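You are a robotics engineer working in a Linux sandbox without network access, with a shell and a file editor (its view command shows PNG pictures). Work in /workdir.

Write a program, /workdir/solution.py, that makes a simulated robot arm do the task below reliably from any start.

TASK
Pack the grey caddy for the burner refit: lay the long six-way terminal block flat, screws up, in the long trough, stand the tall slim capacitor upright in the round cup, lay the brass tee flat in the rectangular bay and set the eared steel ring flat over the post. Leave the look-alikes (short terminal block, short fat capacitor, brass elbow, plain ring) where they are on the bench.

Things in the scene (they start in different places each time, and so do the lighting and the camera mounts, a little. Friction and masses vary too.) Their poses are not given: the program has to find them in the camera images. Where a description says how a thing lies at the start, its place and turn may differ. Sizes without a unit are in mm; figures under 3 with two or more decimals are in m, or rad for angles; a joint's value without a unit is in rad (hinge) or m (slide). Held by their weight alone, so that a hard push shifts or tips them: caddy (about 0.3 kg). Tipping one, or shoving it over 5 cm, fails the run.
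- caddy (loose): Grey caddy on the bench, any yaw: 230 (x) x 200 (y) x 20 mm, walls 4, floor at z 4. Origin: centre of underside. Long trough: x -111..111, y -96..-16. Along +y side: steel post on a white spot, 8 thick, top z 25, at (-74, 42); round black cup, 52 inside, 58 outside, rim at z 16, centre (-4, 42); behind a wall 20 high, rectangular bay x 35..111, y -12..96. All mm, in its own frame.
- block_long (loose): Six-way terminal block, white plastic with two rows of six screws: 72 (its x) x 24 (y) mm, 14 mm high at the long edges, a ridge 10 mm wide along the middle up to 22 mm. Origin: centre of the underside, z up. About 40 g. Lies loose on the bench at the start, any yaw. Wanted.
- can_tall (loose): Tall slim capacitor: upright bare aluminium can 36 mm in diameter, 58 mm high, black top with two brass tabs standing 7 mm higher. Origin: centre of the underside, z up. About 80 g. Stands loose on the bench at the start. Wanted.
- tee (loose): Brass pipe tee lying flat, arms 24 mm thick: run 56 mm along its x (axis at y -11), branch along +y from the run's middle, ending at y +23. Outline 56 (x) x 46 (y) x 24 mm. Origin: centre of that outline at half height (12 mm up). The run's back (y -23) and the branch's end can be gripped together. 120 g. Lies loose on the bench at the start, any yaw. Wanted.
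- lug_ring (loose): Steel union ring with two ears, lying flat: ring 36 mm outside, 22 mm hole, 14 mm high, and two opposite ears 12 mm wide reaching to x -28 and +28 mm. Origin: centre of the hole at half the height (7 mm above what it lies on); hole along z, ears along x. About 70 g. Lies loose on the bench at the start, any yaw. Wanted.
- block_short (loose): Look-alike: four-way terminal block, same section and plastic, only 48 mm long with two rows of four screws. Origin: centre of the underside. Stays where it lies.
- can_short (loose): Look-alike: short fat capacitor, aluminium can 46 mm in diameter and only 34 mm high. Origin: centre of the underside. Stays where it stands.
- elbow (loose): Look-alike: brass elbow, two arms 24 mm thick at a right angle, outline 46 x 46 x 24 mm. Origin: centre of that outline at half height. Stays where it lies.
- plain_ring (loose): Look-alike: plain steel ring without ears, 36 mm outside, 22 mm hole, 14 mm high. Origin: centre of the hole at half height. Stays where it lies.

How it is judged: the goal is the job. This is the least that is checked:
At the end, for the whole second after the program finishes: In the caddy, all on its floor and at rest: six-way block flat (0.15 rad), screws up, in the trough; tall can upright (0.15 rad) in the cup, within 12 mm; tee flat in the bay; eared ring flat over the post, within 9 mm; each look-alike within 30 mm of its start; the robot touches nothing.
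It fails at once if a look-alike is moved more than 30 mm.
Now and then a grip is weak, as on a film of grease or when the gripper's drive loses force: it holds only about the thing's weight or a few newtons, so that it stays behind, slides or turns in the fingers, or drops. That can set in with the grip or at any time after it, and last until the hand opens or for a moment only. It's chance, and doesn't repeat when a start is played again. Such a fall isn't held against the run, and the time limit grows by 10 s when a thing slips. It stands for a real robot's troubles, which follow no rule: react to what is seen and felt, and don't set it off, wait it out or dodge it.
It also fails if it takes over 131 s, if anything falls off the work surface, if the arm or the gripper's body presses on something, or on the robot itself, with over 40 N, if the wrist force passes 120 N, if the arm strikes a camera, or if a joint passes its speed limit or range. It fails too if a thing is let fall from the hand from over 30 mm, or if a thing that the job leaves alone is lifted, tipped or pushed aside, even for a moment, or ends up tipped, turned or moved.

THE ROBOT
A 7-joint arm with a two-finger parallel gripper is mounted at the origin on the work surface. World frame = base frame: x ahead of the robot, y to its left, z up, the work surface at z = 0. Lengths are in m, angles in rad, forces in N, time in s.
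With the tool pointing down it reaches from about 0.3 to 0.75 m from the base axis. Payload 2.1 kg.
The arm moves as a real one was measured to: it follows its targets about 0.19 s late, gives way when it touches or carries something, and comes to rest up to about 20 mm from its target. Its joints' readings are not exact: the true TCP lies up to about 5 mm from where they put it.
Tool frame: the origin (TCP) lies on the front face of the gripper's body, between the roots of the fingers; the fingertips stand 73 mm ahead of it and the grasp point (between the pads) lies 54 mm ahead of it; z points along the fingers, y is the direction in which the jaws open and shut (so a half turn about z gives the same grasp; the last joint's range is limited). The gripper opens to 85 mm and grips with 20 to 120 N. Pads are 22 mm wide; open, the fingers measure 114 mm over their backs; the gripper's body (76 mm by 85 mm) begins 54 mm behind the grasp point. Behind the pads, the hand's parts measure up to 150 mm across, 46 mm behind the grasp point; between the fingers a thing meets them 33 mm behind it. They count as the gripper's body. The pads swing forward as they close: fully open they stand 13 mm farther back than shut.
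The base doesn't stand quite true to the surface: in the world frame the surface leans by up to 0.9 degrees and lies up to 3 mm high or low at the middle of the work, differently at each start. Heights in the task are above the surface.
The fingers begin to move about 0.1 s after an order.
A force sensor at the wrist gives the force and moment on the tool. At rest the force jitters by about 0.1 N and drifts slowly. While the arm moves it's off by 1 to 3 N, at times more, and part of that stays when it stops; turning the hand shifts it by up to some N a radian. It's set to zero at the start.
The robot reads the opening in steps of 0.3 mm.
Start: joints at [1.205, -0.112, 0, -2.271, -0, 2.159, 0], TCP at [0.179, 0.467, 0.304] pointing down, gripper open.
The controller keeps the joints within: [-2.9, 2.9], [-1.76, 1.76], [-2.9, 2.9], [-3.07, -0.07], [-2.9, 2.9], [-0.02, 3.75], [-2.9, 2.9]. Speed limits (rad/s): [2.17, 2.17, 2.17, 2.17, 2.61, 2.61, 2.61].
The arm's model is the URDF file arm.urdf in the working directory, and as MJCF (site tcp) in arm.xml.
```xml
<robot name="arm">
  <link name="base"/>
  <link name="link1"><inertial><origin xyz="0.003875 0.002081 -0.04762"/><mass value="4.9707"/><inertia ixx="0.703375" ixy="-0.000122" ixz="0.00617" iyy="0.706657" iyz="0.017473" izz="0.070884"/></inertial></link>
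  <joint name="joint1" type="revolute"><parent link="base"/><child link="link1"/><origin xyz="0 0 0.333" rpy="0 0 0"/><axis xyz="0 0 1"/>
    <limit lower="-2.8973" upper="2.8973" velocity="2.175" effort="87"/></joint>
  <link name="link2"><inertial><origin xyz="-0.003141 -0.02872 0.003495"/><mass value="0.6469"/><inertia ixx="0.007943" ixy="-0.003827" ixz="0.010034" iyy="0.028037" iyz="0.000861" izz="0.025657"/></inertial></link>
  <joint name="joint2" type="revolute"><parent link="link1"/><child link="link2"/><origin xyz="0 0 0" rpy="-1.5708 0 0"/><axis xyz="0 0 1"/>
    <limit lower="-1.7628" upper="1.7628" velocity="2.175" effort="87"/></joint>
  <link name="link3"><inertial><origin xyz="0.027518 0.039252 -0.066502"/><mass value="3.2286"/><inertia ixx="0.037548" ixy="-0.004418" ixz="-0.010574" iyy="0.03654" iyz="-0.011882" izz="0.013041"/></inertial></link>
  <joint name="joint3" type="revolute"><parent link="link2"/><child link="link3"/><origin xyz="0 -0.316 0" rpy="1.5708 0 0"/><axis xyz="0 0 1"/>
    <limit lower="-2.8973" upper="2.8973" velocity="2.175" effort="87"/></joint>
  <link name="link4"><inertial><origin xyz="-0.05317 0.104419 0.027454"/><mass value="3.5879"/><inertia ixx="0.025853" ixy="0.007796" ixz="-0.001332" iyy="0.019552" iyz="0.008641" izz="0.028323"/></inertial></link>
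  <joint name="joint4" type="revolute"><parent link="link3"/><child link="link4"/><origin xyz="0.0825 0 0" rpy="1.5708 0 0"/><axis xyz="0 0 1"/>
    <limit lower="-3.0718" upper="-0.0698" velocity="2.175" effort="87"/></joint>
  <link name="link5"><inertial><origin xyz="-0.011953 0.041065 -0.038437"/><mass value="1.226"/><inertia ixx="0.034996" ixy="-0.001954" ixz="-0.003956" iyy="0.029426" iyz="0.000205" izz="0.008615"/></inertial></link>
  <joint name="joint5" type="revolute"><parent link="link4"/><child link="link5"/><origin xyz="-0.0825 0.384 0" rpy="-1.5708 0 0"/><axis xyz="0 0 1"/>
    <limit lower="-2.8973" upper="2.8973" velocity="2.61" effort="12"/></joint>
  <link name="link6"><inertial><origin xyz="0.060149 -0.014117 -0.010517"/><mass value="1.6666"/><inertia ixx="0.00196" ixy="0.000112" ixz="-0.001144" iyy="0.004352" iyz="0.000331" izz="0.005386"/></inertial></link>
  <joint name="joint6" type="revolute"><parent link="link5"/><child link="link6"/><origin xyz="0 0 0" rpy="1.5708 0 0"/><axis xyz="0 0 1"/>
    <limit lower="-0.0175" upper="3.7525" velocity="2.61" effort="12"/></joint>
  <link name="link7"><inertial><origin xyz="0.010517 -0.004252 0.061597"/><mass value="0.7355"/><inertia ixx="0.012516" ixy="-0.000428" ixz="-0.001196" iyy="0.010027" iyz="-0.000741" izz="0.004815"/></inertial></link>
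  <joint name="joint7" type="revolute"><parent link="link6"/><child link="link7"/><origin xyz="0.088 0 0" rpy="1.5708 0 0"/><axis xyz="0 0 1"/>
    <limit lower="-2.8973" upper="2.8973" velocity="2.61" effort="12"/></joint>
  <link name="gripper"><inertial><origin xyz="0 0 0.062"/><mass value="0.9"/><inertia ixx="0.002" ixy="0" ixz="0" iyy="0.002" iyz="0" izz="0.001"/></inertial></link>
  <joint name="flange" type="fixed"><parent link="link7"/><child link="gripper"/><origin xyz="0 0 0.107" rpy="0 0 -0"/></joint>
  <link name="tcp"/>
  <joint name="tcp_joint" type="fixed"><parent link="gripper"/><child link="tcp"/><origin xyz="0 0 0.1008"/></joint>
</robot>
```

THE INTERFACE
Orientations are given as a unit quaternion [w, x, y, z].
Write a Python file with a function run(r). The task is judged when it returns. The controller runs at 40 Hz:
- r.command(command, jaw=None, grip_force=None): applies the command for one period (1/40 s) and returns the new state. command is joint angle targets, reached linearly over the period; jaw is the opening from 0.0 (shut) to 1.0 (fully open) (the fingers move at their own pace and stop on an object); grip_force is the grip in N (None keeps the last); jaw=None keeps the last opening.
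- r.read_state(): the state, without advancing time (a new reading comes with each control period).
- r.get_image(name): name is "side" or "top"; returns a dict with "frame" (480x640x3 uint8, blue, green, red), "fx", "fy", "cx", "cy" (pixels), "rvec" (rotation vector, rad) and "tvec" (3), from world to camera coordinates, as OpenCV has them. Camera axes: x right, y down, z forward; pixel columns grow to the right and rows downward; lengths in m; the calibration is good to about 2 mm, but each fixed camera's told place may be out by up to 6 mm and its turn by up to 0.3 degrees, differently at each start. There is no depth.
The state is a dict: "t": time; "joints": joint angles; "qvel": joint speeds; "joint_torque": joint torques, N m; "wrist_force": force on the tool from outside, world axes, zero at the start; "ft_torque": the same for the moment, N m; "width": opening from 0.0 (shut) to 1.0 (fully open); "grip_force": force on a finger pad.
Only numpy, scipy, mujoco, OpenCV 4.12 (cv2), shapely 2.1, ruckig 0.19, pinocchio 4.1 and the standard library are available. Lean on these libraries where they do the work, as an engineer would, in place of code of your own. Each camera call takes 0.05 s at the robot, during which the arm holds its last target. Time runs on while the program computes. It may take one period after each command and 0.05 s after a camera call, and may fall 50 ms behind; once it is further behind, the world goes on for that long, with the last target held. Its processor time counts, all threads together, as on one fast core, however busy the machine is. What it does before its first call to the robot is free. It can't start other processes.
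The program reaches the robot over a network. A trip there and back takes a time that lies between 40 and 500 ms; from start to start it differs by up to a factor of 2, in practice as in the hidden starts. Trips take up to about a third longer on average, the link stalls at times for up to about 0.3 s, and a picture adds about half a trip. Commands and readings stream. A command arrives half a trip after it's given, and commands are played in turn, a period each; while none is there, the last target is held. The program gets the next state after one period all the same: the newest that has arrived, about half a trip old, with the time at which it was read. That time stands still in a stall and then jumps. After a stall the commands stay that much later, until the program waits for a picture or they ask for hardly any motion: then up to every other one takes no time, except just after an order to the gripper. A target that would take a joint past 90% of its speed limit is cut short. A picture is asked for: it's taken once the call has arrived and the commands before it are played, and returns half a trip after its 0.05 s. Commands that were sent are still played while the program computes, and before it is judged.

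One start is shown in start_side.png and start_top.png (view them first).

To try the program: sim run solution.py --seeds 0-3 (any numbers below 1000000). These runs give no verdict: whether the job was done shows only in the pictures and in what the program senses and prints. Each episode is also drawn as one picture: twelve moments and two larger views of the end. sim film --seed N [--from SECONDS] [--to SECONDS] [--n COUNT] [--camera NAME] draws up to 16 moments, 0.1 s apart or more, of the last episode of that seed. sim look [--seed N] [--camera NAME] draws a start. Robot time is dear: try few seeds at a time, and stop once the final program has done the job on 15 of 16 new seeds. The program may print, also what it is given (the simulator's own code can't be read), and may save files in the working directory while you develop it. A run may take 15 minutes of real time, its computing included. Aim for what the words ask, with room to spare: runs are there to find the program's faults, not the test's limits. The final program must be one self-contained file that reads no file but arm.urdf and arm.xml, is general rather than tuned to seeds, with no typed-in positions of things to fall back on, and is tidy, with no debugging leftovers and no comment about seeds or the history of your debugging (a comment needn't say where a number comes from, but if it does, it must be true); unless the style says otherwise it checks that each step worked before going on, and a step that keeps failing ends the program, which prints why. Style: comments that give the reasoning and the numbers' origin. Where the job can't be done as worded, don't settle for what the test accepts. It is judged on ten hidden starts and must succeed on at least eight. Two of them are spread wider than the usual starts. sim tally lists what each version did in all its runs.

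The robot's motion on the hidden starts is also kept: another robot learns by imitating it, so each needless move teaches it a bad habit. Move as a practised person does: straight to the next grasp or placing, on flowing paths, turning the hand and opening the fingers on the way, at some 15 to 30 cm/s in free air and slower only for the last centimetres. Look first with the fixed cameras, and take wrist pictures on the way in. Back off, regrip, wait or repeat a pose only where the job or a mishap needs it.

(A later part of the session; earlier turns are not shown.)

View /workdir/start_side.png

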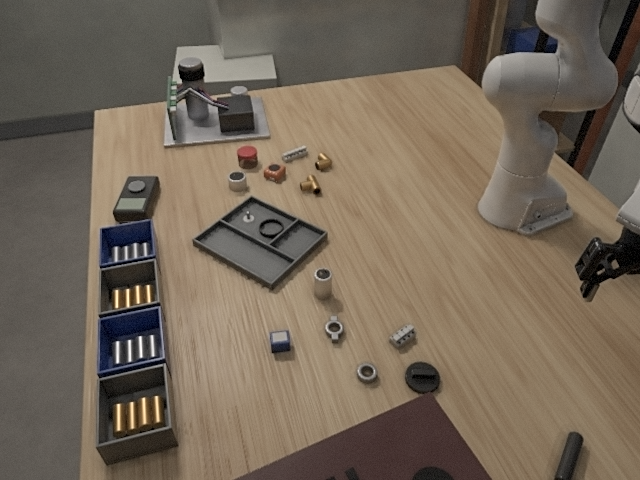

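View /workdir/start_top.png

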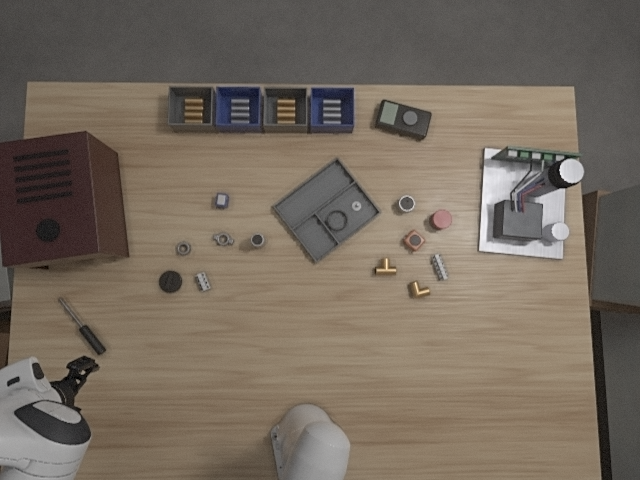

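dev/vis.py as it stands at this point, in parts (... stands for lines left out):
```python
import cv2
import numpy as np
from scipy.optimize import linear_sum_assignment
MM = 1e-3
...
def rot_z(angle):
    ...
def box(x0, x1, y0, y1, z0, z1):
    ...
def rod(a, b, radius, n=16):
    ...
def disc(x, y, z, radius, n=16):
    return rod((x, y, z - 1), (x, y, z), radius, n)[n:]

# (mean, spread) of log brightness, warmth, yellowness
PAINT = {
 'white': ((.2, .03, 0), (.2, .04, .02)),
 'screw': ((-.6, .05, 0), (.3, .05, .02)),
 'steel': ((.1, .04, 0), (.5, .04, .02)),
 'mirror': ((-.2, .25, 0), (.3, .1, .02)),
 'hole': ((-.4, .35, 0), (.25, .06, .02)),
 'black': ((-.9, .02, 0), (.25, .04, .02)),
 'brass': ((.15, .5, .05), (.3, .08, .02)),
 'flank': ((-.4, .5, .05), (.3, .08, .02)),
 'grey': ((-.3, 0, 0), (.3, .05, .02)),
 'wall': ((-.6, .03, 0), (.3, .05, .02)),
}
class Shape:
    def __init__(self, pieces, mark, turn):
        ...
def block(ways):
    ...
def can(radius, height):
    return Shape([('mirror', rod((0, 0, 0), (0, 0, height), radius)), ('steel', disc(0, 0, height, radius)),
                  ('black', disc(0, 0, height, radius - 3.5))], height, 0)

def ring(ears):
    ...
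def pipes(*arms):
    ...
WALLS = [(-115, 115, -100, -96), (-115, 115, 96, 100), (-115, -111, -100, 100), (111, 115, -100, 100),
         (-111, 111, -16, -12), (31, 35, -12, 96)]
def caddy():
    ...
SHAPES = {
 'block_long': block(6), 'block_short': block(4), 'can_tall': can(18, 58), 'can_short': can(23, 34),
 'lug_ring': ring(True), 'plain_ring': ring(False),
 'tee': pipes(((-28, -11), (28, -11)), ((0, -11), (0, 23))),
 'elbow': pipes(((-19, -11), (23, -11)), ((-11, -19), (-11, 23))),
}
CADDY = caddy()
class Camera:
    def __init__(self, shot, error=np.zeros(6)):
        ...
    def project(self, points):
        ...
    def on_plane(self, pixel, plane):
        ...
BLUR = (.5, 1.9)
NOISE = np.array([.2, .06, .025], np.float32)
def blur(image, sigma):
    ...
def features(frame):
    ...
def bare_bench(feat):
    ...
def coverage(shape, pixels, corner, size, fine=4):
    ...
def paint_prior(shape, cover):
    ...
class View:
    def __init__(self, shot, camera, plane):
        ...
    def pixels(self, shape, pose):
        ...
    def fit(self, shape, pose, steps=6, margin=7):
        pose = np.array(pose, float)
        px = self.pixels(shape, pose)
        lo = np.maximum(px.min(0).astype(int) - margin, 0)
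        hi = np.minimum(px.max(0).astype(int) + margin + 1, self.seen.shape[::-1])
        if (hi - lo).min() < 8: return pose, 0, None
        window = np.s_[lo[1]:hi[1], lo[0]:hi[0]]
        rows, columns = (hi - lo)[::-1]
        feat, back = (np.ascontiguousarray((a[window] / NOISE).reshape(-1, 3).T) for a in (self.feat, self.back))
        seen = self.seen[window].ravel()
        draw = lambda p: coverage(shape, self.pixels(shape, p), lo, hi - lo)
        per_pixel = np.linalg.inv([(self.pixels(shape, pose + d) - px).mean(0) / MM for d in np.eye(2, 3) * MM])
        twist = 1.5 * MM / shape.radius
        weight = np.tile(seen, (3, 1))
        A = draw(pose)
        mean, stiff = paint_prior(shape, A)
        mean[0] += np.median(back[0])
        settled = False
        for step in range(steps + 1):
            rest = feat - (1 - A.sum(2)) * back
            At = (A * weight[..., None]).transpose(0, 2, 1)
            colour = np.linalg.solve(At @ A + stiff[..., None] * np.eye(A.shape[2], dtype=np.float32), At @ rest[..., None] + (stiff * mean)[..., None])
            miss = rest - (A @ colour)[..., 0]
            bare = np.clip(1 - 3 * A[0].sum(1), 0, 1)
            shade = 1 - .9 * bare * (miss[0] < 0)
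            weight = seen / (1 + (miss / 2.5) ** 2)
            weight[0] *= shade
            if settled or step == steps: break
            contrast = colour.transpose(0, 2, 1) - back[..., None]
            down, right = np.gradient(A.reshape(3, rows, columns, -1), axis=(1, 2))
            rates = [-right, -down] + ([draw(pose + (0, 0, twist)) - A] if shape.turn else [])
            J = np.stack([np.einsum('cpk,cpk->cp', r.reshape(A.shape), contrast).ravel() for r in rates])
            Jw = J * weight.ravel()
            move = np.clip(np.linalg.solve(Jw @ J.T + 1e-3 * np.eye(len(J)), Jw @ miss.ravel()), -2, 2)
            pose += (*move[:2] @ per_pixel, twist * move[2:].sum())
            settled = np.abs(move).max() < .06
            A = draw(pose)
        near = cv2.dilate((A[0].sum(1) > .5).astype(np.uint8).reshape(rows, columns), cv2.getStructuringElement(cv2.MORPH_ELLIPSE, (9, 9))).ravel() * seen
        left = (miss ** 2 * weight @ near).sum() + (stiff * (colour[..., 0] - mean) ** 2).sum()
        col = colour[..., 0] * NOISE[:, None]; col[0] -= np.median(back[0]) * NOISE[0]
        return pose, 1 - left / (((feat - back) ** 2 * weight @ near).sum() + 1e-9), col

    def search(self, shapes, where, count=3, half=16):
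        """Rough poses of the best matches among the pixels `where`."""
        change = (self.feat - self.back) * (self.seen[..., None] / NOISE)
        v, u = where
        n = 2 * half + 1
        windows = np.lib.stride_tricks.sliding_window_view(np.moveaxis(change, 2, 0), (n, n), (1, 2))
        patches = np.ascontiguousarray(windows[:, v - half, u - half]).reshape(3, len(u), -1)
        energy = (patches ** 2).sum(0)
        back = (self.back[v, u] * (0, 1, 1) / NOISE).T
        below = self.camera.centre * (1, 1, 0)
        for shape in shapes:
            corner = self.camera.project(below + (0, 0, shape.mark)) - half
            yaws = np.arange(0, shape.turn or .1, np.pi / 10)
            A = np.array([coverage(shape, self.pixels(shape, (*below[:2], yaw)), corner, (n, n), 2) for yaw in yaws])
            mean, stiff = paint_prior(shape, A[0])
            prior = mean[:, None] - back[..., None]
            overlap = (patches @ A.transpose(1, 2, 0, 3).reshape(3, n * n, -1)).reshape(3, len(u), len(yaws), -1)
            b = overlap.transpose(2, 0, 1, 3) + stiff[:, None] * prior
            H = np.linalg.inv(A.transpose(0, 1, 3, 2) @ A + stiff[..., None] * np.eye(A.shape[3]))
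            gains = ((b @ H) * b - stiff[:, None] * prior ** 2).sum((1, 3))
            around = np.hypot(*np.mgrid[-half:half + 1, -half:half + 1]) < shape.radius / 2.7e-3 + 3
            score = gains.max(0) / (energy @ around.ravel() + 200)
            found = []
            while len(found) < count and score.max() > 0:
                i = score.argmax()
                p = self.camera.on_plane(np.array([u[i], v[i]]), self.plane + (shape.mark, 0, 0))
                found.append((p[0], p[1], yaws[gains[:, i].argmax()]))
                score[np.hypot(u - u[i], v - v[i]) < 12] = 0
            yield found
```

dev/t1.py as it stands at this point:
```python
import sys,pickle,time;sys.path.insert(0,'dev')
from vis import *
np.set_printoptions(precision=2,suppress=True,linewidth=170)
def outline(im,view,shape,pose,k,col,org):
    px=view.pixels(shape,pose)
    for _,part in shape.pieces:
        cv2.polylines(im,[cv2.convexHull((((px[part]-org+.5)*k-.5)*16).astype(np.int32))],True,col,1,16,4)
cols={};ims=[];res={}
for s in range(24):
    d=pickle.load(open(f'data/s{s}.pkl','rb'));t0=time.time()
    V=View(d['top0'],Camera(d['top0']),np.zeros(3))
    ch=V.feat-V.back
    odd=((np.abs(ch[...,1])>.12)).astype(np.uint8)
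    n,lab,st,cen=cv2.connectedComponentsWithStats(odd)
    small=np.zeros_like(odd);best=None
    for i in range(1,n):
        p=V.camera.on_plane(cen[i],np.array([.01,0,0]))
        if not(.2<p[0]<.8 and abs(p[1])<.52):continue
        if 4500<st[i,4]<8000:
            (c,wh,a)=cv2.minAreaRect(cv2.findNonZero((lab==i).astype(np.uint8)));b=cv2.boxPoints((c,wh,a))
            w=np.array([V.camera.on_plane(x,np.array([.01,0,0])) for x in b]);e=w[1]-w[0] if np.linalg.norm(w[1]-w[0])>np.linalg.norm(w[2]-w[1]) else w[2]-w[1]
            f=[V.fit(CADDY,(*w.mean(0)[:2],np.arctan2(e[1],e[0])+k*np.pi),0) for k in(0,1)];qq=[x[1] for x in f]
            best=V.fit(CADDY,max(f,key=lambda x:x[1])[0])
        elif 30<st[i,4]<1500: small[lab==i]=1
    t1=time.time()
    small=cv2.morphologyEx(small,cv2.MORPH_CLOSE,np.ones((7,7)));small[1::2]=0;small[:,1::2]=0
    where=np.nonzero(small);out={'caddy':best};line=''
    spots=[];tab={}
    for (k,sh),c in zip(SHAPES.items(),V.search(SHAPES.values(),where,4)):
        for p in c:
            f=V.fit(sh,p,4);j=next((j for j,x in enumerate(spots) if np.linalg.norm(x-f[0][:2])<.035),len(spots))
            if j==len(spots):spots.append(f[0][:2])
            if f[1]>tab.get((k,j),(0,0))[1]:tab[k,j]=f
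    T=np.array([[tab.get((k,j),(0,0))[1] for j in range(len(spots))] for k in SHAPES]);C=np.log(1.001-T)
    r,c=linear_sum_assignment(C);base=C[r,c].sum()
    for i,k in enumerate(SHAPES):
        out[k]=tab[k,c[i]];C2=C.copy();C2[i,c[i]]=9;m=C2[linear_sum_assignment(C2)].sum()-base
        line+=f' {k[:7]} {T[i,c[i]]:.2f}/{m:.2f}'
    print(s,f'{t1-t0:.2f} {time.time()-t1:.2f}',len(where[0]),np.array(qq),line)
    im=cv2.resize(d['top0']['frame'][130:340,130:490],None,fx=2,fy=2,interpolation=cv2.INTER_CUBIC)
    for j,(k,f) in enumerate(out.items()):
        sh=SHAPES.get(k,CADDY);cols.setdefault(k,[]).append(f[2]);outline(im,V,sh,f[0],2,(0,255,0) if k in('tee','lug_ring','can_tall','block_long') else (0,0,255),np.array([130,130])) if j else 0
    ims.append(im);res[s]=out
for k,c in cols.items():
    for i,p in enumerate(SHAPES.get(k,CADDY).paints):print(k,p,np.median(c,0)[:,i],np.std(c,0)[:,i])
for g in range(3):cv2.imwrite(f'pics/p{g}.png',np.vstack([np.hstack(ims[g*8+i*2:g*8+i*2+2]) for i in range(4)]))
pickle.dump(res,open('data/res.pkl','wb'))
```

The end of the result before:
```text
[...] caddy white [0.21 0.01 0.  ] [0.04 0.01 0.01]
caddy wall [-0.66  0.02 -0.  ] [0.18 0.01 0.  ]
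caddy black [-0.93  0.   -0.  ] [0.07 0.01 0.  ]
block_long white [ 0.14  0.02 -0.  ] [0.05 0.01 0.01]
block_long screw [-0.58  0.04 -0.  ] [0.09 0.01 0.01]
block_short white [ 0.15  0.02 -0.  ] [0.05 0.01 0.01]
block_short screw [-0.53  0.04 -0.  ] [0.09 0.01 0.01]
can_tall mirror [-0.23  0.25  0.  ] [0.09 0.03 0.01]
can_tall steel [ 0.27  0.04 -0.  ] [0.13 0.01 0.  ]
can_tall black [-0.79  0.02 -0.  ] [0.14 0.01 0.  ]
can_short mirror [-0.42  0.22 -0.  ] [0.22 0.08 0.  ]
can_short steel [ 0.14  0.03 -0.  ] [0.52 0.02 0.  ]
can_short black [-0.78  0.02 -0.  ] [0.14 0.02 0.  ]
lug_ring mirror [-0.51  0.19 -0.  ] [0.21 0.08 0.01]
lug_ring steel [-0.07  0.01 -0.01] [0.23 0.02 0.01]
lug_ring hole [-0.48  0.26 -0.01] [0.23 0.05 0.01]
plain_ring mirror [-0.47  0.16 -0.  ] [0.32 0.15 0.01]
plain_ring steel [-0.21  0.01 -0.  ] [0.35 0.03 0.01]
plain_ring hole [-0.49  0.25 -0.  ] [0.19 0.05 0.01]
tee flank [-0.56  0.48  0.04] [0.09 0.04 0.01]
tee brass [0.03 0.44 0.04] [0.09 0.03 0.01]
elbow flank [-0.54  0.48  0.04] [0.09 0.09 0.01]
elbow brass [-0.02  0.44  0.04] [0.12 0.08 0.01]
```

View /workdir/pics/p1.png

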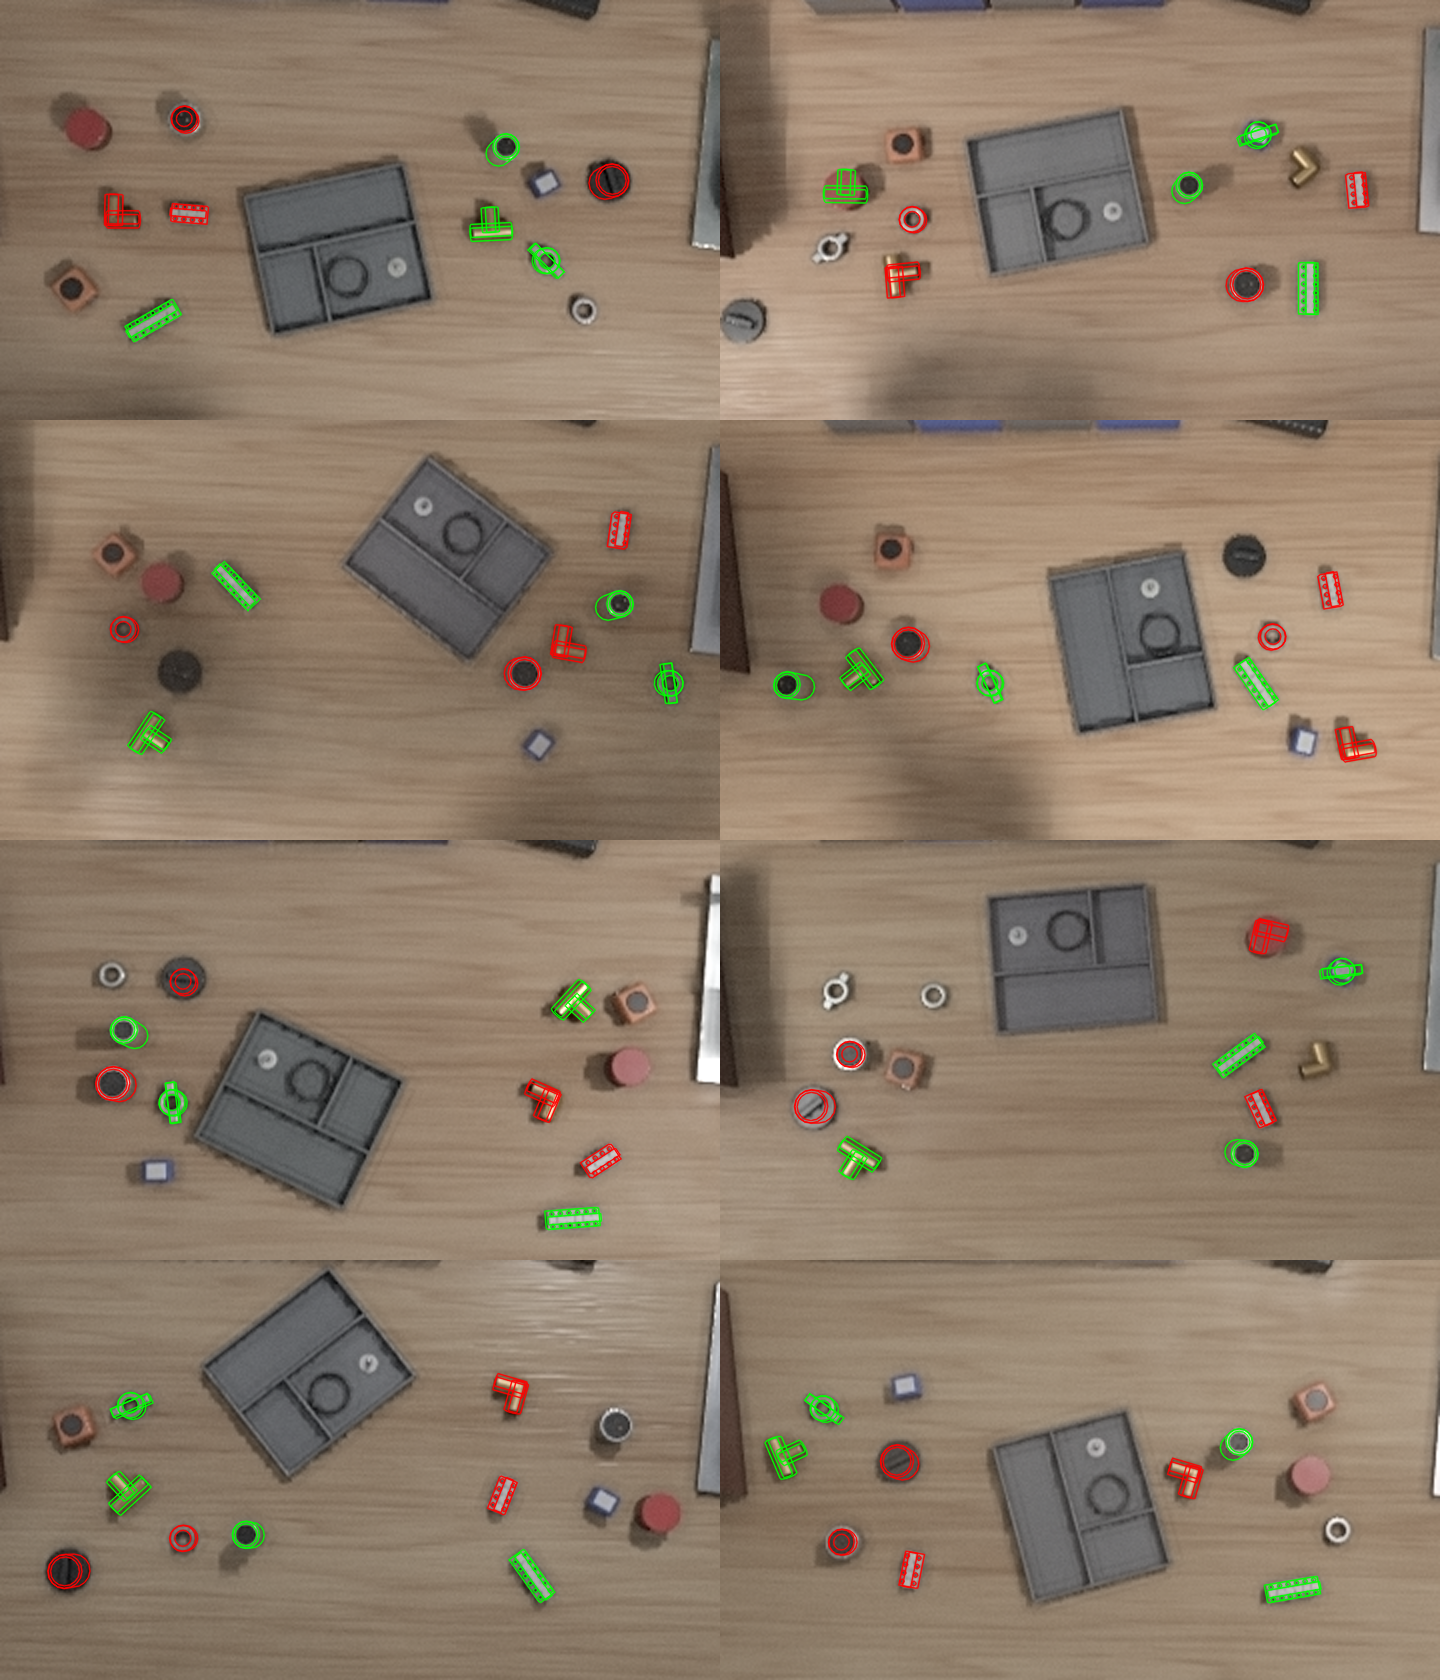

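```bash
cd /workdir; python - <<'E'
s=open('dev/vis.py').read()
a=s.index("        left = (miss ** 2 * w");b=s.index("    def search")
s=s[:a]+"""        unexplained = (miss ** 2 * weight @ near).sum() / (((feat - back) ** 2 * weight @ near).sum() + 1e-9)
        share = stiff / (.3 * (A[0].sum(0) + 5))
        odd = (share * (colour[..., 0] - mean) ** 2).sum() / len(shape.paints)
        col = colour[..., 0] * NOISE[:, None]; col[0] -= np.median(back[0]) * NOISE[0]
        return pose, np.log(unexplained + 1e-3) + .25 * odd, col, odd

"""+s[s.index("    def search"):]
s=s.replace("return pose, 0, None","return pose, 9, None,9")
a=s.index("    def search")
s=s[:a]+'''    def search(self, shapes, blobs, half=16):
        """For each shape and each blob (rows, columns): how much it explains there, and its rough pose."""
        change = (self.feat - self.back) * (self.seen[..., None] / NOISE)
        change[..., 0] = np.maximum(change[..., 0], -4)
        v, u = np.hstack(blobs)
        groups = np.split(np.arange(len(u)), np.cumsum([len(b[0]) for b in blobs])[:-1])
        n = 2 * half + 1
        windows = np.lib.stride_tricks.sliding_window_view(np.moveaxis(change, 2, 0), (n, n), (1, 2))
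        patches = np.ascontiguousarray(windows[:, v - half, u - half]).reshape(3, len(u), -1)
        back = (self.back[v, u] * (0, 1, 1) / NOISE).T
        below = self.camera.centre * (1, 1, 0)
        for shape in shapes:
            corner = self.camera.project(below + (0, 0, shape.mark)) - half
            yaws = np.arange(0, shape.turn or .1, np.pi / 10)
            A = np.array([coverage(shape, self.pixels(shape, (*below[:2], yaw)), corner, (n, n), 2) for yaw in yaws])
            mean, stiff = paint_prior(shape, A[0])
            prior = mean[:, None] - back[..., None]
            overlap = (patches @ A.transpose(1, 2, 0, 3).reshape(3, n * n, -1)).reshape(3, len(u), len(yaws), -1)
            b = overlap.transpose(2, 0, 1, 3) + stiff[:, None] * prior
            H = np.linalg.inv(A.transpose(0, 1, 3, 2) @ A + stiff[..., None] * np.eye(A.shape[3]))
            gains = ((b @ H) * b - stiff[:, None] * prior ** 2).sum((1, 3))
            best = [group[gains[:, group].max(0).argmax()] for group in groups]
            yield [(gains[:, i].max(), (*self.camera.on_plane(np.array([u[i], v[i]]), self.plane + (shape.mark, 0, 0))[:2], yaws[gains[:, i].argmax()])) for i in best]

def round_brush(size):
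    return cv2.getStructuringElement(cv2.MORPH_ELLIPSE, (size, size))

def blobs_in(V, mask, lo, hi):
    n, label, stats, centres = cv2.connectedComponentsWithStats(mask.astype(np.uint8))
    out = []
    for i in range(1, n):
        p = V.camera.on_plane(centres[i], V.plane)
        if lo < stats[i, 4] < hi and .2 < p[0] < .8 and abs(p[1]) < .52:
            x, y, w, h = stats[i, :4]
            out.append(np.array(np.nonzero(label[y:y + h, x:x + w] == i)) + [[y], [x]])
    return out

def middle(blob, reach=4):
    return np.mgrid[-reach:reach + 1, -reach:reach + 1].reshape(2, -1)[:, ::2] + np.rint(blob.mean(1)).astype(int)[:, None]

def survey(V):
    warm = blur(V.feat[..., 1], 1); wood = V.back[..., 1]
    grey = (warm < .72 * wood).astype(np.uint8)
    solid = cv2.morphologyEx((warm < .5 * wood).astype(np.uint8), cv2.MORPH_OPEN, np.ones((15, 15)))
    tries = []
    for blob in blobs_in(V, solid, 4000, 9000):
        corners = np.array([V.camera.on_plane(c, V.plane + (.01, 0, 0)) for c in cv2.boxPoints(cv2.minAreaRect(blob[::-1].T.astype(np.int32)))])
        edge = max(corners[1] - corners[0], corners[2] - corners[1], key=np.linalg.norm)
        tries += [V.fit(CADDY, (*corners.mean(0)[:2], np.arctan2(edge[1], edge[0]) + half), 0) for half in (0, np.pi)]
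    out = {'caddy': V.fit(CADDY, min(tries, key=lambda f: f[1])[0])}
    line = f'{abs(tries[0][1]-tries[1][1]):.2f}'
    cv2.fillConvexPoly(grey, cv2.convexHull(np.rint(V.pixels(CADDY, out['caddy'][0])).astype(np.int32)), 2)
    grey = (grey == 1) & (cv2.dilate(grey, round_brush(7)) < 2)
    brass = (warm > wood + .07) & (blur(V.feat[..., 2], 1) > V.back[..., 2] - .01)
    for names, mask in ((list(SHAPES)[:6], grey), (list(SHAPES)[6:], brass)):
        blobs = blobs_in(V, mask, 50, 900)
        rough = list(V.search([SHAPES[n] for n in names], [middle(b) for b in blobs]))
        gain = np.array([[g for g, _ in row] for row in rough])
        fits = [[V.fit(SHAPES[n], pose, 3) if g > .5 * gain[:, j].max() else (pose, 5) for j, (g, pose) in enumerate(row)] for n, row in zip(names, rough)]
        C = np.array([[f[1] for f in row] for row in fits])
        r, c = linear_sum_assignment(C); base = C[r, c].sum()
        line += f' [{len(blobs)}]'
        for i, j in zip(r, c):
            out[names[i]] = V.fit(SHAPES[names[i]], fits[i][j][0])
            C2 = C.copy(); C2[i, j] = 9
            line += f' {names[i][:7]} {C[i, j]:.2f}/{C2[linear_sum_assignment(C2)].sum() - base:.2f}'
    return out, line
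'''
s=s.replace("'steel': ((.1, .04, 0), (.5, .04, .02)),","'steel': ((0, .02, 0), (.4, .04, .02)),\n 'rim': ((.3, .04, 0), (.25, .04, .02)),").replace("('steel', disc(0, 0, height, radius))","('rim', disc(0, 0, height, radius))")
s=s.replace("'hole': ((-.4, .35, 0), (.25, .06, .02))","'hole': ((-.45, .32, 0), (.3, .07, .02))").replace("((.15, .5, .05)","((.05, .45, .04)").replace("((-.4, .5, .05)","((-.5, .48, .04)")
open('dev/vis.py','w').write(s)
s=open('dev/t1.py').read()
a=s.index("    ch=V.feat");b=s.index("    im=cv2.resize")
s=s[:a]+"    out,line=survey(V);print(s,f'{time.time()-t0:.2f}',line)\n"+s[b:]
open('dev/t1.py','w').write(s)
E
export OPENBLAS_NUM_THREADS=1; python dev/t1.py
```

View /workdir/pics/p1.png

```text
0 0.76 0.61 [9] block_l -2.48/1.80 block_s -2.74/1.80 can_tal -2.63/1.83 can_sho -2.63/1.54 lug_rin -1.62/1.05 plain_r -1.70/1.05 [2] tee -1.86/1.25 elbow -2.41/1.25
1 0.78 0.48 [8] block_l -2.23/1.73 block_s -2.34/1.88 can_tal -2.91/2.14 can_sho -3.43/2.07 lug_rin -2.49/1.61 plain_r -2.38/1.61 [2] tee -1.79/0.91 elbow -1.81/0.91
2 0.83 0.50 [8] block_l -2.95/2.25 block_s -2.70/1.87 can_tal -2.55/1.78 can_sho -3.33/2.42 lug_rin -1.75/1.40 plain_r -2.02/1.40 [2] tee -1.93/1.37 elbow -1.93/1.37
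3 0.81 0.53 [8] block_l -2.96/2.12 block_s -2.47/1.81 can_tal -2.98/2.54 can_sho -2.82/1.66 lug_rin -2.26/1.26 plain_r -1.97/1.26 [2] tee -1.76/0.53 elbow -1.01/0.53
4 0.79 0.53 [8] block_l -2.83/2.10 block_s -2.66/2.10 can_tal -2.81/2.18 can_sho -2.99/1.58 lug_rin -2.12/1.40 plain_r -2.17/1.40 [2] tee -2.28/1.02 elbow -1.95/1.02
5 0.83 0.56 [8] block_l -2.80/2.15 block_s -2.66/2.01 can_tal -3.00/1.73 can_sho -2.82/1.88 lug_rin -1.24/0.71 plain_r -1.04/0.71 [2] tee -1.42/0.83 elbow -1.79/0.83
6 0.93 0.62 [8] block_l -2.76/2.24 block_s -3.07/2.52 can_tal -2.41/1.30 can_sho -2.57/1.43 lug_rin -2.18/1.08 plain_r -1.77/1.09 [2] tee -1.87/0.94 elbow -1.71/0.94
7 0.87 0.44 [8] block_l -3.03/2.54 block_s -3.04/2.54 can_tal -2.79/2.29 can_sho -3.10/2.22 lug_rin -2.29/1.40 plain_r -2.16/1.40 [2] tee -1.55/0.54 elbow -1.46/0.54
8 0.87 0.45 [8] block_l -2.33/1.79 block_s -3.03/2.23 can_tal -2.63/1.67 can_sho -3.06/1.97 lug_rin -2.02/1.17 plain_r -1.52/1.17 [2] tee -1.79/1.11 elbow -2.06/1.11
9 0.88 0.60 [8] block_l -2.94/2.11 block_s -3.12/2.26 can_tal -2.97/1.88 can_sho -3.07/1.70 lug_rin -1.97/1.29 plain_r -1.95/1.29 [2] tee -1.86/0.88 elbow -2.00/0.88
10 0.88 0.60 [8] block_l -3.08/2.41 block_s -3.00/2.35 can_tal -2.50/1.60 can_sho -2.88/1.74 lug_rin -2.34/1.02 plain_r -2.43/1.45 [2] tee -2.07/1.13 elbow -2.32/1.13
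11 0.70 0.55 [8] block_l -3.03/2.49 block_s -2.61/2.10 can_tal -2.58/1.97 can_sho -3.27/1.97 lug_rin -2.56/1.55 plain_r -2.03/1.55 [2] tee -2.37/0.97 elbow -1.87/0.97
12 0.87 0.46 [9] block_l -2.76/2.02 block_s -2.42/1.95 can_tal -2.44/1.63 can_sho -2.83/1.32 lug_rin -2.11/1.35 plain_r -2.00/1.35 [2] tee -1.14/0.82 elbow -1.24/0.82
13 0.83 0.65 [8] block_l -3.18/2.06 block_s -3.00/1.82 can_tal -2.63/1.66 can_sho -1.94/1.02 lug_rin -1.87/1.42 plain_r -1.91/1.42 [2] tee -1.95/1.01 elbow -1.77/1.01
14 0.81 0.66 [8] block_l -2.44/2.05 block_s -2.78/2.14 can_tal -3.09/2.38 can_sho -2.36/1.21 lug_rin -1.87/1.24 plain_r -1.84/1.24 [2] tee -2.39/1.23 elbow -1.85/1.23
15 0.87 0.46 [9] block_l -2.84/2.26 block_s -3.24/2.45 can_tal -1.98/0.87 can_sho -2.32/0.66 lug_rin -2.35/1.21 plain_r -1.89/0.94 [2] tee -1.75/1.09 elbow -1.66/1.09
16 0.93 0.57 [8] block_l -2.35/1.81 block_s -2.95/2.04 can_tal -3.05/2.47 can_sho -2.89/1.75 lug_rin -1.69/1.45 plain_r -2.05/1.45 [2] tee -1.99/1.31 elbow -1.63/1.31
17 1.02 0.62 [8] block_l -2.72/2.02 block_s -2.29/1.85 can_tal -1.99/1.05 can_sho -2.81/1.57 lug_rin -2.20/0.87 plain_r -1.58/0.73 [2] tee -1.70/0.99 elbow -1.42/0.99
18 0.97 0.78 [8] block_l -2.73/2.11 block_s -2.96/2.22 can_tal -2.82/2.00 can_sho -2.70/1.27 lug_rin -1.71/1.18 plain_r -1.95/1.18 [2] tee -1.78/0.69 elbow -1.84/0.69
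19 0.89 0.49 [8] block_l -2.36/1.92 block_s -2.63/1.93 can_tal -2.24/0.70 can_sho -2.42/0.86 lug_rin -1.88/0.72 plain_r -1.52/0.70 [2] tee -2.30/0.90 elbow -1.98/0.90
20 0.91 0.54 [8] block_l -2.78/2.31 block_s -3.16/2.41 can_tal -2.95/2.43 can_sho -3.24/2.15 lug_rin -2.44/1.56 plain_r -1.84/1.56 [2] tee -1.41/0.78 elbow -1.34/0.78
21 0.87 0.66 [8] block_l -2.69/2.07 block_s -2.76/1.96 can_tal -2.90/1.88 can_sho -2.12/0.86 lug_rin -2.36/1.00 plain_r -2.14/1.16 [2] tee -1.75/1.00 elbow -2.26/1.00
22 0.89 0.58 [8] block_l -2.14/1.73 block_s -2.65/1.73 can_tal -2.35/1.94 can_sho -2.99/2.22 lug_rin -2.29/1.60 plain_r -2.20/1.60 [2] tee -2.28/0.95 elbow -2.00/0.95
23 0.93 0.44 [8] block_l -3.17/2.53 block_s -3.08/2.57 can_tal -2.60/2.01 can_sho -2.73/1.49 lug_rin -2.13/1.33 plain_r -2.18/1.33 [2] tee -1.45/0.99 elbow -1.74/0.99
caddy grey [-0.31 -0.02 -0.  ] [0.05 0.01 0.01]
caddy white [0.21 0.01 0.  ] [0.04 0.01 0.01]
caddy wall [-0.66  0.02 -0.  ] [0.19 0.01 0.  ]
caddy black [-0.93  0.   -0.  ] [0.07 0.01 0.  ]
block_long white [ 0.14  0.02 -0.  ] [0.05 0.01 0.01]
block_long screw [-0.58  0.04 -0.  ] [0.09 0.01 0.01]
block_short white [ 0.15  0.02 -0.  ] [0.05 0.01 0.01]
block_short screw [-0.54  0.04 -0.  ] [0.09 0.01 0.01]
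can_tall mirror [-0.24  0.25  0.  ] [0.09 0.03 0.01]
can_tall rim [ 0.29  0.04 -0.  ] [0.1  0.01 0.  ]
can_tall black [-0.79  0.02 -0.  ] [0.14 0.01 0.  ]
can_short mirror [-0.33  0.24  0.  ] [0.12 0.03 0.01]
can_short rim [ 0.28  0.04 -0.  ] [0.12 0.01 0.  ]
can_short black [-0.73  0.02 -0.  ] [0.14 0.02 0.  ]
lug_ring mirror [-0.57  0.21 -0.  ] [0.15 0.03 0.  ]
lug_ring steel [ 0.03 -0.   -0.01] [0.15 0.01 0.01]
lug_ring hole [-0.5   0.25 -0.01] [0.07 0.02 0.01]
plain_ring mirror [-0.57  0.21 -0.  ] [0.14 0.03 0.  ]
plain_ring steel [-0.04 -0.   -0.  ] [0.16 0.01 0.01]
plain_ring hole [-0.46  0.25 -0.  ] [0.06 0.02 0.01]
tee flank [-0.59  0.48  0.03] [0.09 0.02 0.01]
tee brass [0.03 0.43 0.04] [0.07 0.02 0.01]
elbow flank [-0.6   0.47  0.03] [0.07 0.02 0.  ]
elbow brass [-0.    0.43  0.04] [0.1  0.02 0.01]
```

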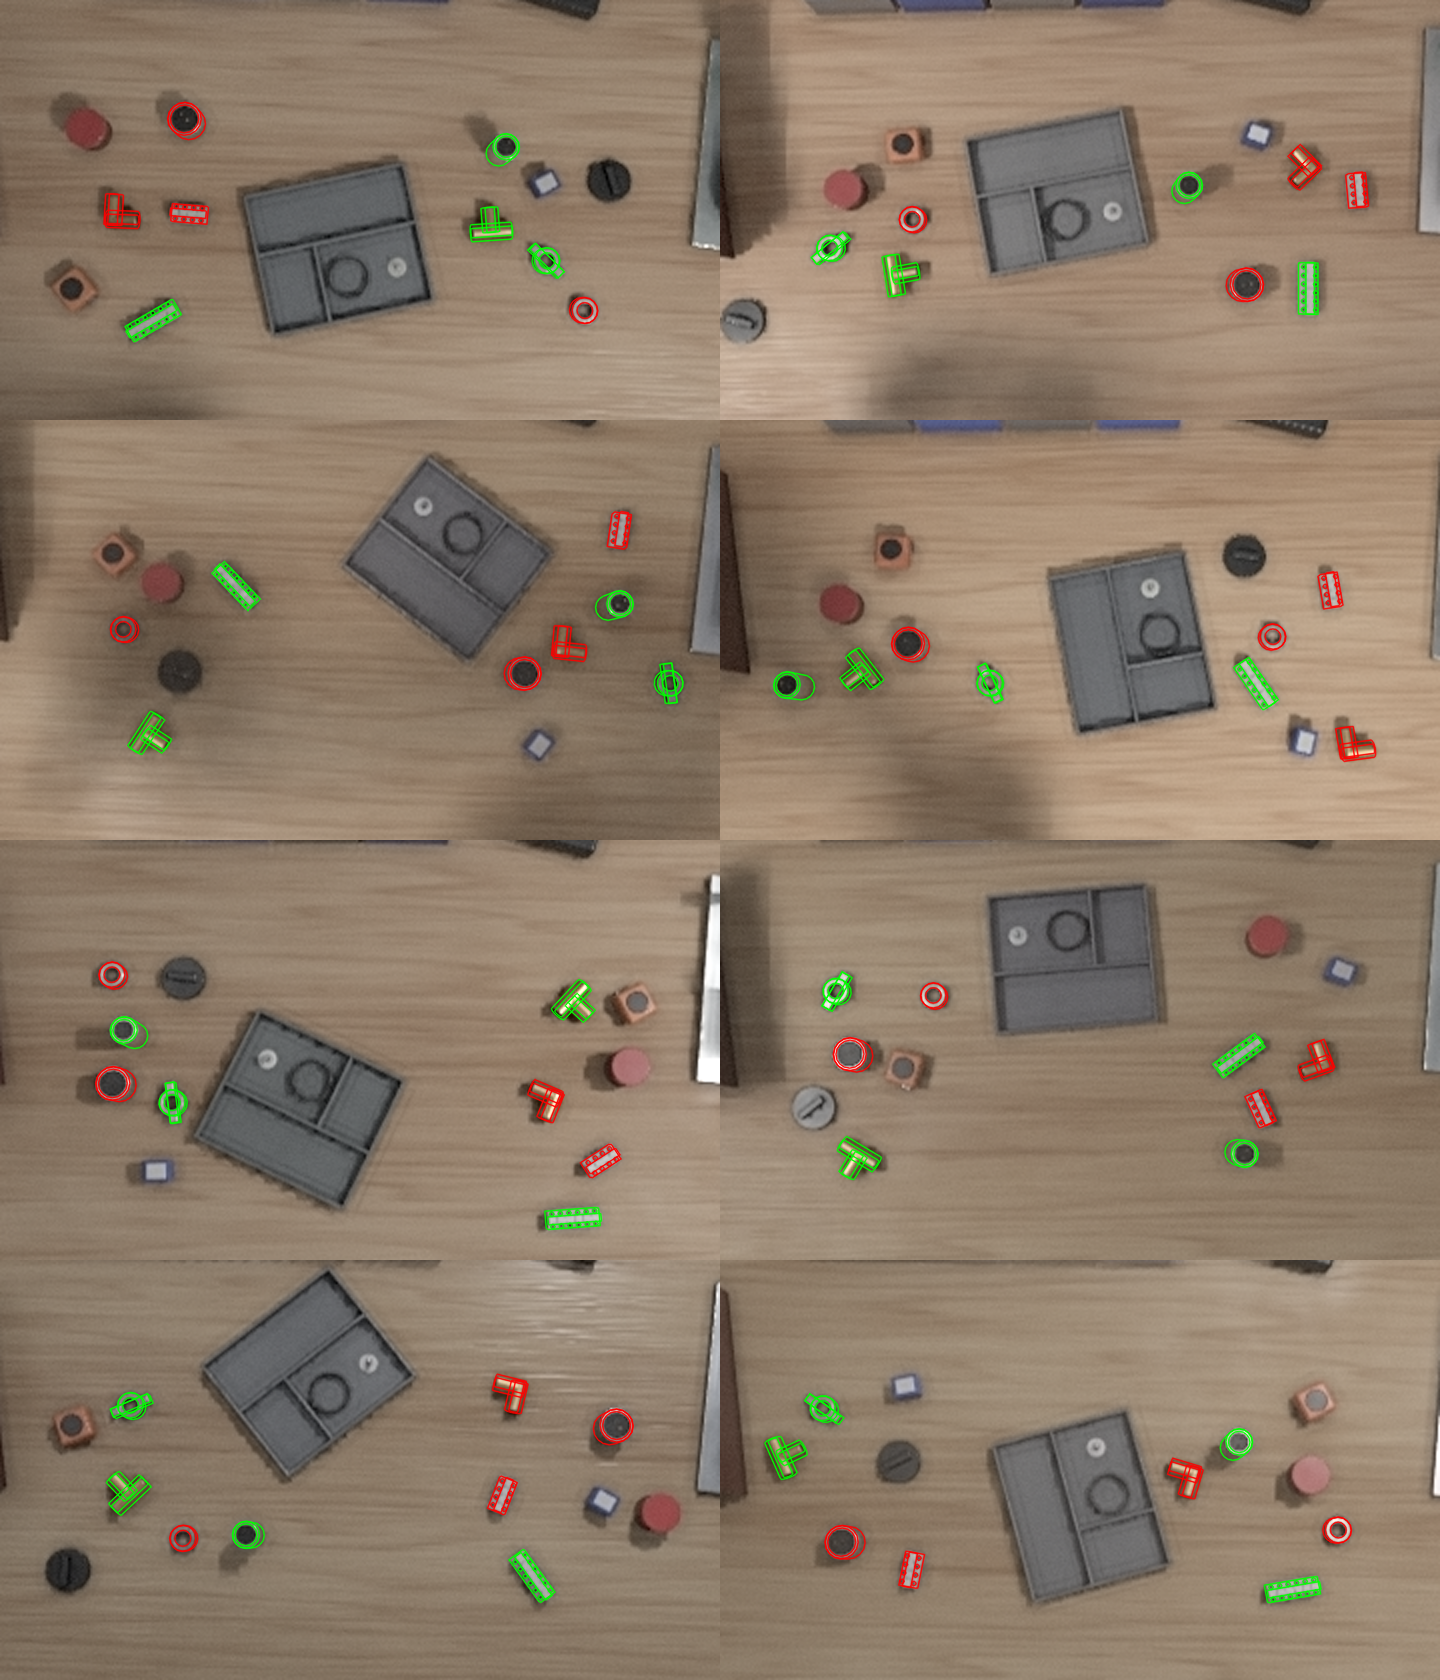

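```bash
cd /workdir; cat > dev/t2.py <<'E'
import sys,pickle,time;sys.path.insert(0,'dev')
from vis import *
from scipy.optimize import least_squares
np.set_printoptions(precision=2,suppress=True,linewidth=190)
res=pickle.load(open('data/res.pkl','rb'))
SIG=np.r_[[.003]*3,[.003]*3,[.003]*3,[.003]*3,.0018,.008,.008]
def plane(x): return np.array([x[12]-.5*x[13],x[13],x[14]])
def markpix(V,sh,pose,off=(0,0)):
    p=np.r_[pose[:2]+rot_z(pose[2])[:2,:2]@off,0];p[2]=V.plane[0]+p[:2]@V.plane[1:]+sh.mark;return V.camera.project(p)
R={};crops=[];pairs={}
for s in range(24):
    d=pickle.load(open(f'data/s{s}.pkl','rb'));T=View(d['top0'],Camera(d['top0']),np.zeros(3));S=View(d['side0'],Camera(d['side0']),np.zeros(3))
    ms=[];x=np.zeros(15);t0=time.time()
    def r1(x,m): return Camera(d['side0'],x[6:12]).project(Camera(d['top0'],x[:6]).on_plane(m[1],plane(x)+(m[3],0,0)))-m[2]
    def solve(): return least_squares(lambda z:np.r_[z,np.concatenate([r1(z*SIG,m)/.5 for m in ms])],x/SIG,loss='soft_l1').x*SIG
    for k,f in res[s].items():
        sh=SHAPES.get(k,CADDY);S.camera=Camera(d['side0'],x[6:12]);S.plane=plane(x)
        p=Camera(d['top0'],x[:6]).on_plane(markpix(T,sh,f[0]),plane(x)+(sh.mark,0,0))
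        g=S.fit(sh,(*p[:2],f[0][2]),8,12 if k=='caddy' else 7)
        for off in([(-.08,0),(.08,0)] if k=='caddy' else [(0,0)]): ms.append((k,markpix(T,sh,f[0],np.array(off)),markpix(S,sh,g[0],np.array(off)),sh.mark,g[1],g[0][2]-f[0][2]))
        if k=='caddy':x=solve()
    x=solve();pairs[s]=ms
    for m in ms:R.setdefault(m[0],[]).append(np.r_[r1(x,m),m[4],np.degrees(m[5])])
    print(s,(x/SIG).round(1),np.round([np.linalg.norm(r1(x,m)) for m in ms],1))
for k,v in R.items(): print(k,np.median(v,0),1.48*np.median(abs(v-np.median(v,0)),0),np.abs(v).max(0),np.max(v,0)[2])
pickle.dump(pairs,open('data/pairs.pkl','wb'))
E
export OPENBLAS_NUM_THREADS=1; python dev/t2.py
```

```text
0 [-0.5 -0.1 -0.9  0.7 -1.  -0.7  0.5  0.1  0.8  0.2  0.5  0.2  0.  -0.3  0.9] [0.6 0.6 0.9 0.8 0.3 0.3 0.3 0.3 0.5 0.6]
1 [ 0.4 -0.6 -0.3  0.8  0.4  0.3 -0.4  0.6  0.1 -0.3 -0.2  0.2  0.1 -0.5  0.2] [0.2 0.2 0.5 1.3 0.4 0.4 0.1 1.2 0.3 1.7]
2 [-0.   0.  -0.4  0.   0.1 -0.3  0.  -0.   0.8  1.1 -0.5  0.3 -0.1  0.5  1.1] [1.  0.1 0.6 0.6 0.2 0.3 0.2 0.  0.3 0.3]
3 [-0.1  0.2 -0.1 -0.1 -0.1  0.2  0.1 -0.2  0.4  0.1 -0.3 -0.3 -0.1  1.2 -0.5] [0.3 0.5 0.3 0.6 0.1 0.3 0.3 0.3 0.5 2. ]
4 [ 0.2  0.1  0.  -0.   0.2 -0.9 -0.2 -0.1  0.1  0.1  0.1  1.4 -0.1 -0.8  0.2] [0.3 0.2 1.3 0.2 0.2 0.2 0.2 0.6 0.3 0.4]
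5 [-0.  -0.1 -0.4  0.3  0.  -0.7  0.   0.1  0.4  0.4 -0.1  0.8 -0.  -0.2  1.3] [0.8 0.1 0.5 0.5 0.1 0.4 0.3 0.3 0.1 0.5]
6 [ 0.2  0.2  0.  -0.2  0.2  0.7 -0.2 -0.2  0.1  0.1 -0.  -0.6 -0.1 -0.4 -0.3] [0.2 0.2 1.8 0.9 0.4 0.2 0.7 0.1 0.3 0.5]
7 [ 0.2 -0.1  0.2 -0.4  0.1 -0.4 -0.2  0.1 -0.4  0.2 -0.   0.6  0.1  0.3  0.5] [0.3 0.1 0.2 0.5 1.1 0.2 0.8 0.4 3.4 1. ]
8 [-0.4 -0.4 -0.2  0.3 -0.3 -0.4  0.4  0.4 -0.3 -0.3  0.5  0.2  0.3 -1.5  0.6] [0.2 0.5 1.2 2.1 1.4 0.8 0.2 0.2 0.5 0.3]
9 [-0.3  0.4 -0.2 -0.2 -0.3 -0.8  0.3 -0.4  0.9  0.8  0.4  0.3 -0.3 -1.7  0. ] [0.2 0.9 0.2 0.3 0.5 0.3 0.  0.2 0.5 0.1]
10 [-0.2  0.2 -0.2 -0.1 -0.3 -1.   0.2 -0.2  0.5  0.7  0.2  0.5 -0.1 -0.4  0.5] [0.9 0.3 1.  0.3 0.2 0.2 0.  0.3 0.2 0.1]
11 [ 0.7 -0.   0.2  0.   1.1 -0.  -0.7  0.  -0.  -0.2 -0.7  0.6 -0.1  0.3 -0.8] [0.3 0.1 1.2 0.8 0.5 0.4 0.5 0.7 1.  0.4]
12 [ 0.   0.1  0.2  0.1 -0.2 -1.5 -0.  -0.1 -0.3 -0.6  0.3  1.4  0.  -0.2 -0.4] [0.3 0.2 2.6 1.9 0.1 0.3 0.6 0.5 0.6 2.2]
13 [-0.5 -0.4 -0.4  0.6 -0.7 -0.3  0.5  0.4  0.1 -0.2  0.9 -0.   0.2 -1.9  0.4] [0.6 0.1 0.7 0.4 0.4 0.3 0.1 0.1 0.5 0.3]
14 [ 0.6 -0.5 -0.2  0.4  0.4  0.3 -0.6  0.5  0.1 -0.3 -0.3  0.2  0.   0.4 -0.9] [0.2 0.6 0.6 0.9 0.4 0.7 0.2 0.2 0.1 1.7]
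15 [-0.1 -0.2 -0.5  0.  -0.2  0.1  0.1  0.2  0.5  0.8  0.2 -0.1 -0.  -1.   0.6] [0.4 0.3 1.4 1.5 0.4 0.1 0.7 0.7 7.4 0.7]
16 [ 0.4 -0.1  0.1  0.3  0.3 -0.4 -0.4  0.1 -0.1 -0.5 -0.4  1.1 -0.   0.8 -0.4] [0.4 0.2 1.6 1.6 0.3 0.1 0.1 0.6 0.5 0.4]
17 [ 0.2 -0.6 -0.1  1.   0.5 -0.1 -0.2  0.7 -0.4 -0.6 -0.4  0.5  0.2  0.1  0.9] [0.1 0.4 0.6 1.8 0.4 0.2 0.4 0.2 0.4 1.1]
18 [-0.1  0.4  0.2  0.1 -0.3 -0.3  0.1 -0.4  0.2  0.3 -0.1  0.1 -0.2  1.9  1.4] [0.8 0.5 1.  0.7 1.  0.4 0.2 1.3 0.7 0.4]
19 [ 0.3 -0.5  0.   0.4  0.2  0.3 -0.3  0.5 -0.3 -0.2 -0.2  0.2  0.2  0.7  0.8] [0.3 0.4 1.1 1.7 0.2 0.6 0.2 0.5 0.5 1.6]
20 [ 0.3 -0.   0.  -0.1  0.4 -0.2 -0.3  0.   0.1  0.  -0.5  0.5 -0.1  0.4 -0.6] [0.4 0.5 0.4 1.6 0.1 1.  0.7 0.1 0.8 1. ]
21 [-0.6 -0.4 -1.   0.6 -0.9 -0.   0.6  0.4  0.6  0.   0.7 -0.3  0.1 -1.6 -0. ] [0.3 0.4 0.7 1.9 0.2 0.5 0.2 0.1 0.2 0.3]
22 [-0.   0.3  0.2 -0.2 -0.1 -0.5  0.  -0.3  0.   0.1  0.3  0.4 -0.1 -0.4  0.1] [0.5 0.5 0.8 0.6 0.3 0.2 0.1 0.2 0.5 0.3]
23 [-0.2 -0.   0.2 -0.1 -0.4 -1.4  0.2  0.  -0.4 -0.2  0.3  0.8  0.1  0.1 -0. ] [0.3 0.6 1.6 1.8 0.6 0.4 0.2 0.6 0.9 0.5]
caddy [ 0.03 -0.14 -3.03  0.26] [0.22 0.28 0.42 0.31] [0.65 0.91 3.94 1.07] -2.3912107944488525
block_long [-0.05  0.72 -1.83  0.27] [0.33 0.64 1.   1.15] [0.65 2.51 3.14 2.89] 0.745857834815979
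block_short [-0.09  0.76 -1.74 -0.03] [0.27 0.74 0.89 2.57] [0.55 2.13 3.31 5.86] 0.07895952463150024
can_tall [ 0.05 -0.13 -1.3   0.  ] [0.16 0.31 0.77 0.  ] [1.39 1.04 2.15 0.  ] -0.4706230163574219
can_short [ 0.01 -0.21 -1.72  0.  ] [0.28 0.34 0.91 0.  ] [0.42 0.94 2.83 0.  ] -0.35319191217422485
lug_ring [-0.   -0.03 -2.18  0.58] [0.15 0.2  0.37 1.1 ] [0.4  0.83 3.13 4.27] -1.6048696041107178
plain_ring [ 0.02 -0.18 -2.11  0.  ] [0.13 0.42 0.33 0.  ] [0.34 1.31 2.97 0.  ] -1.2160331010818481
tee [ 0.09 -0.06 -1.24  0.58] [0.34 0.3  0.29 1.57] [0.92 7.43 2.68 7.23] 2.6782097816467285
elbow [ 0.13 -0.15 -1.26  0.2 ] [0.53 0.28 0.5  1.85] [1.63 1.99 1.93 8.98] -0.5504002571105957
```

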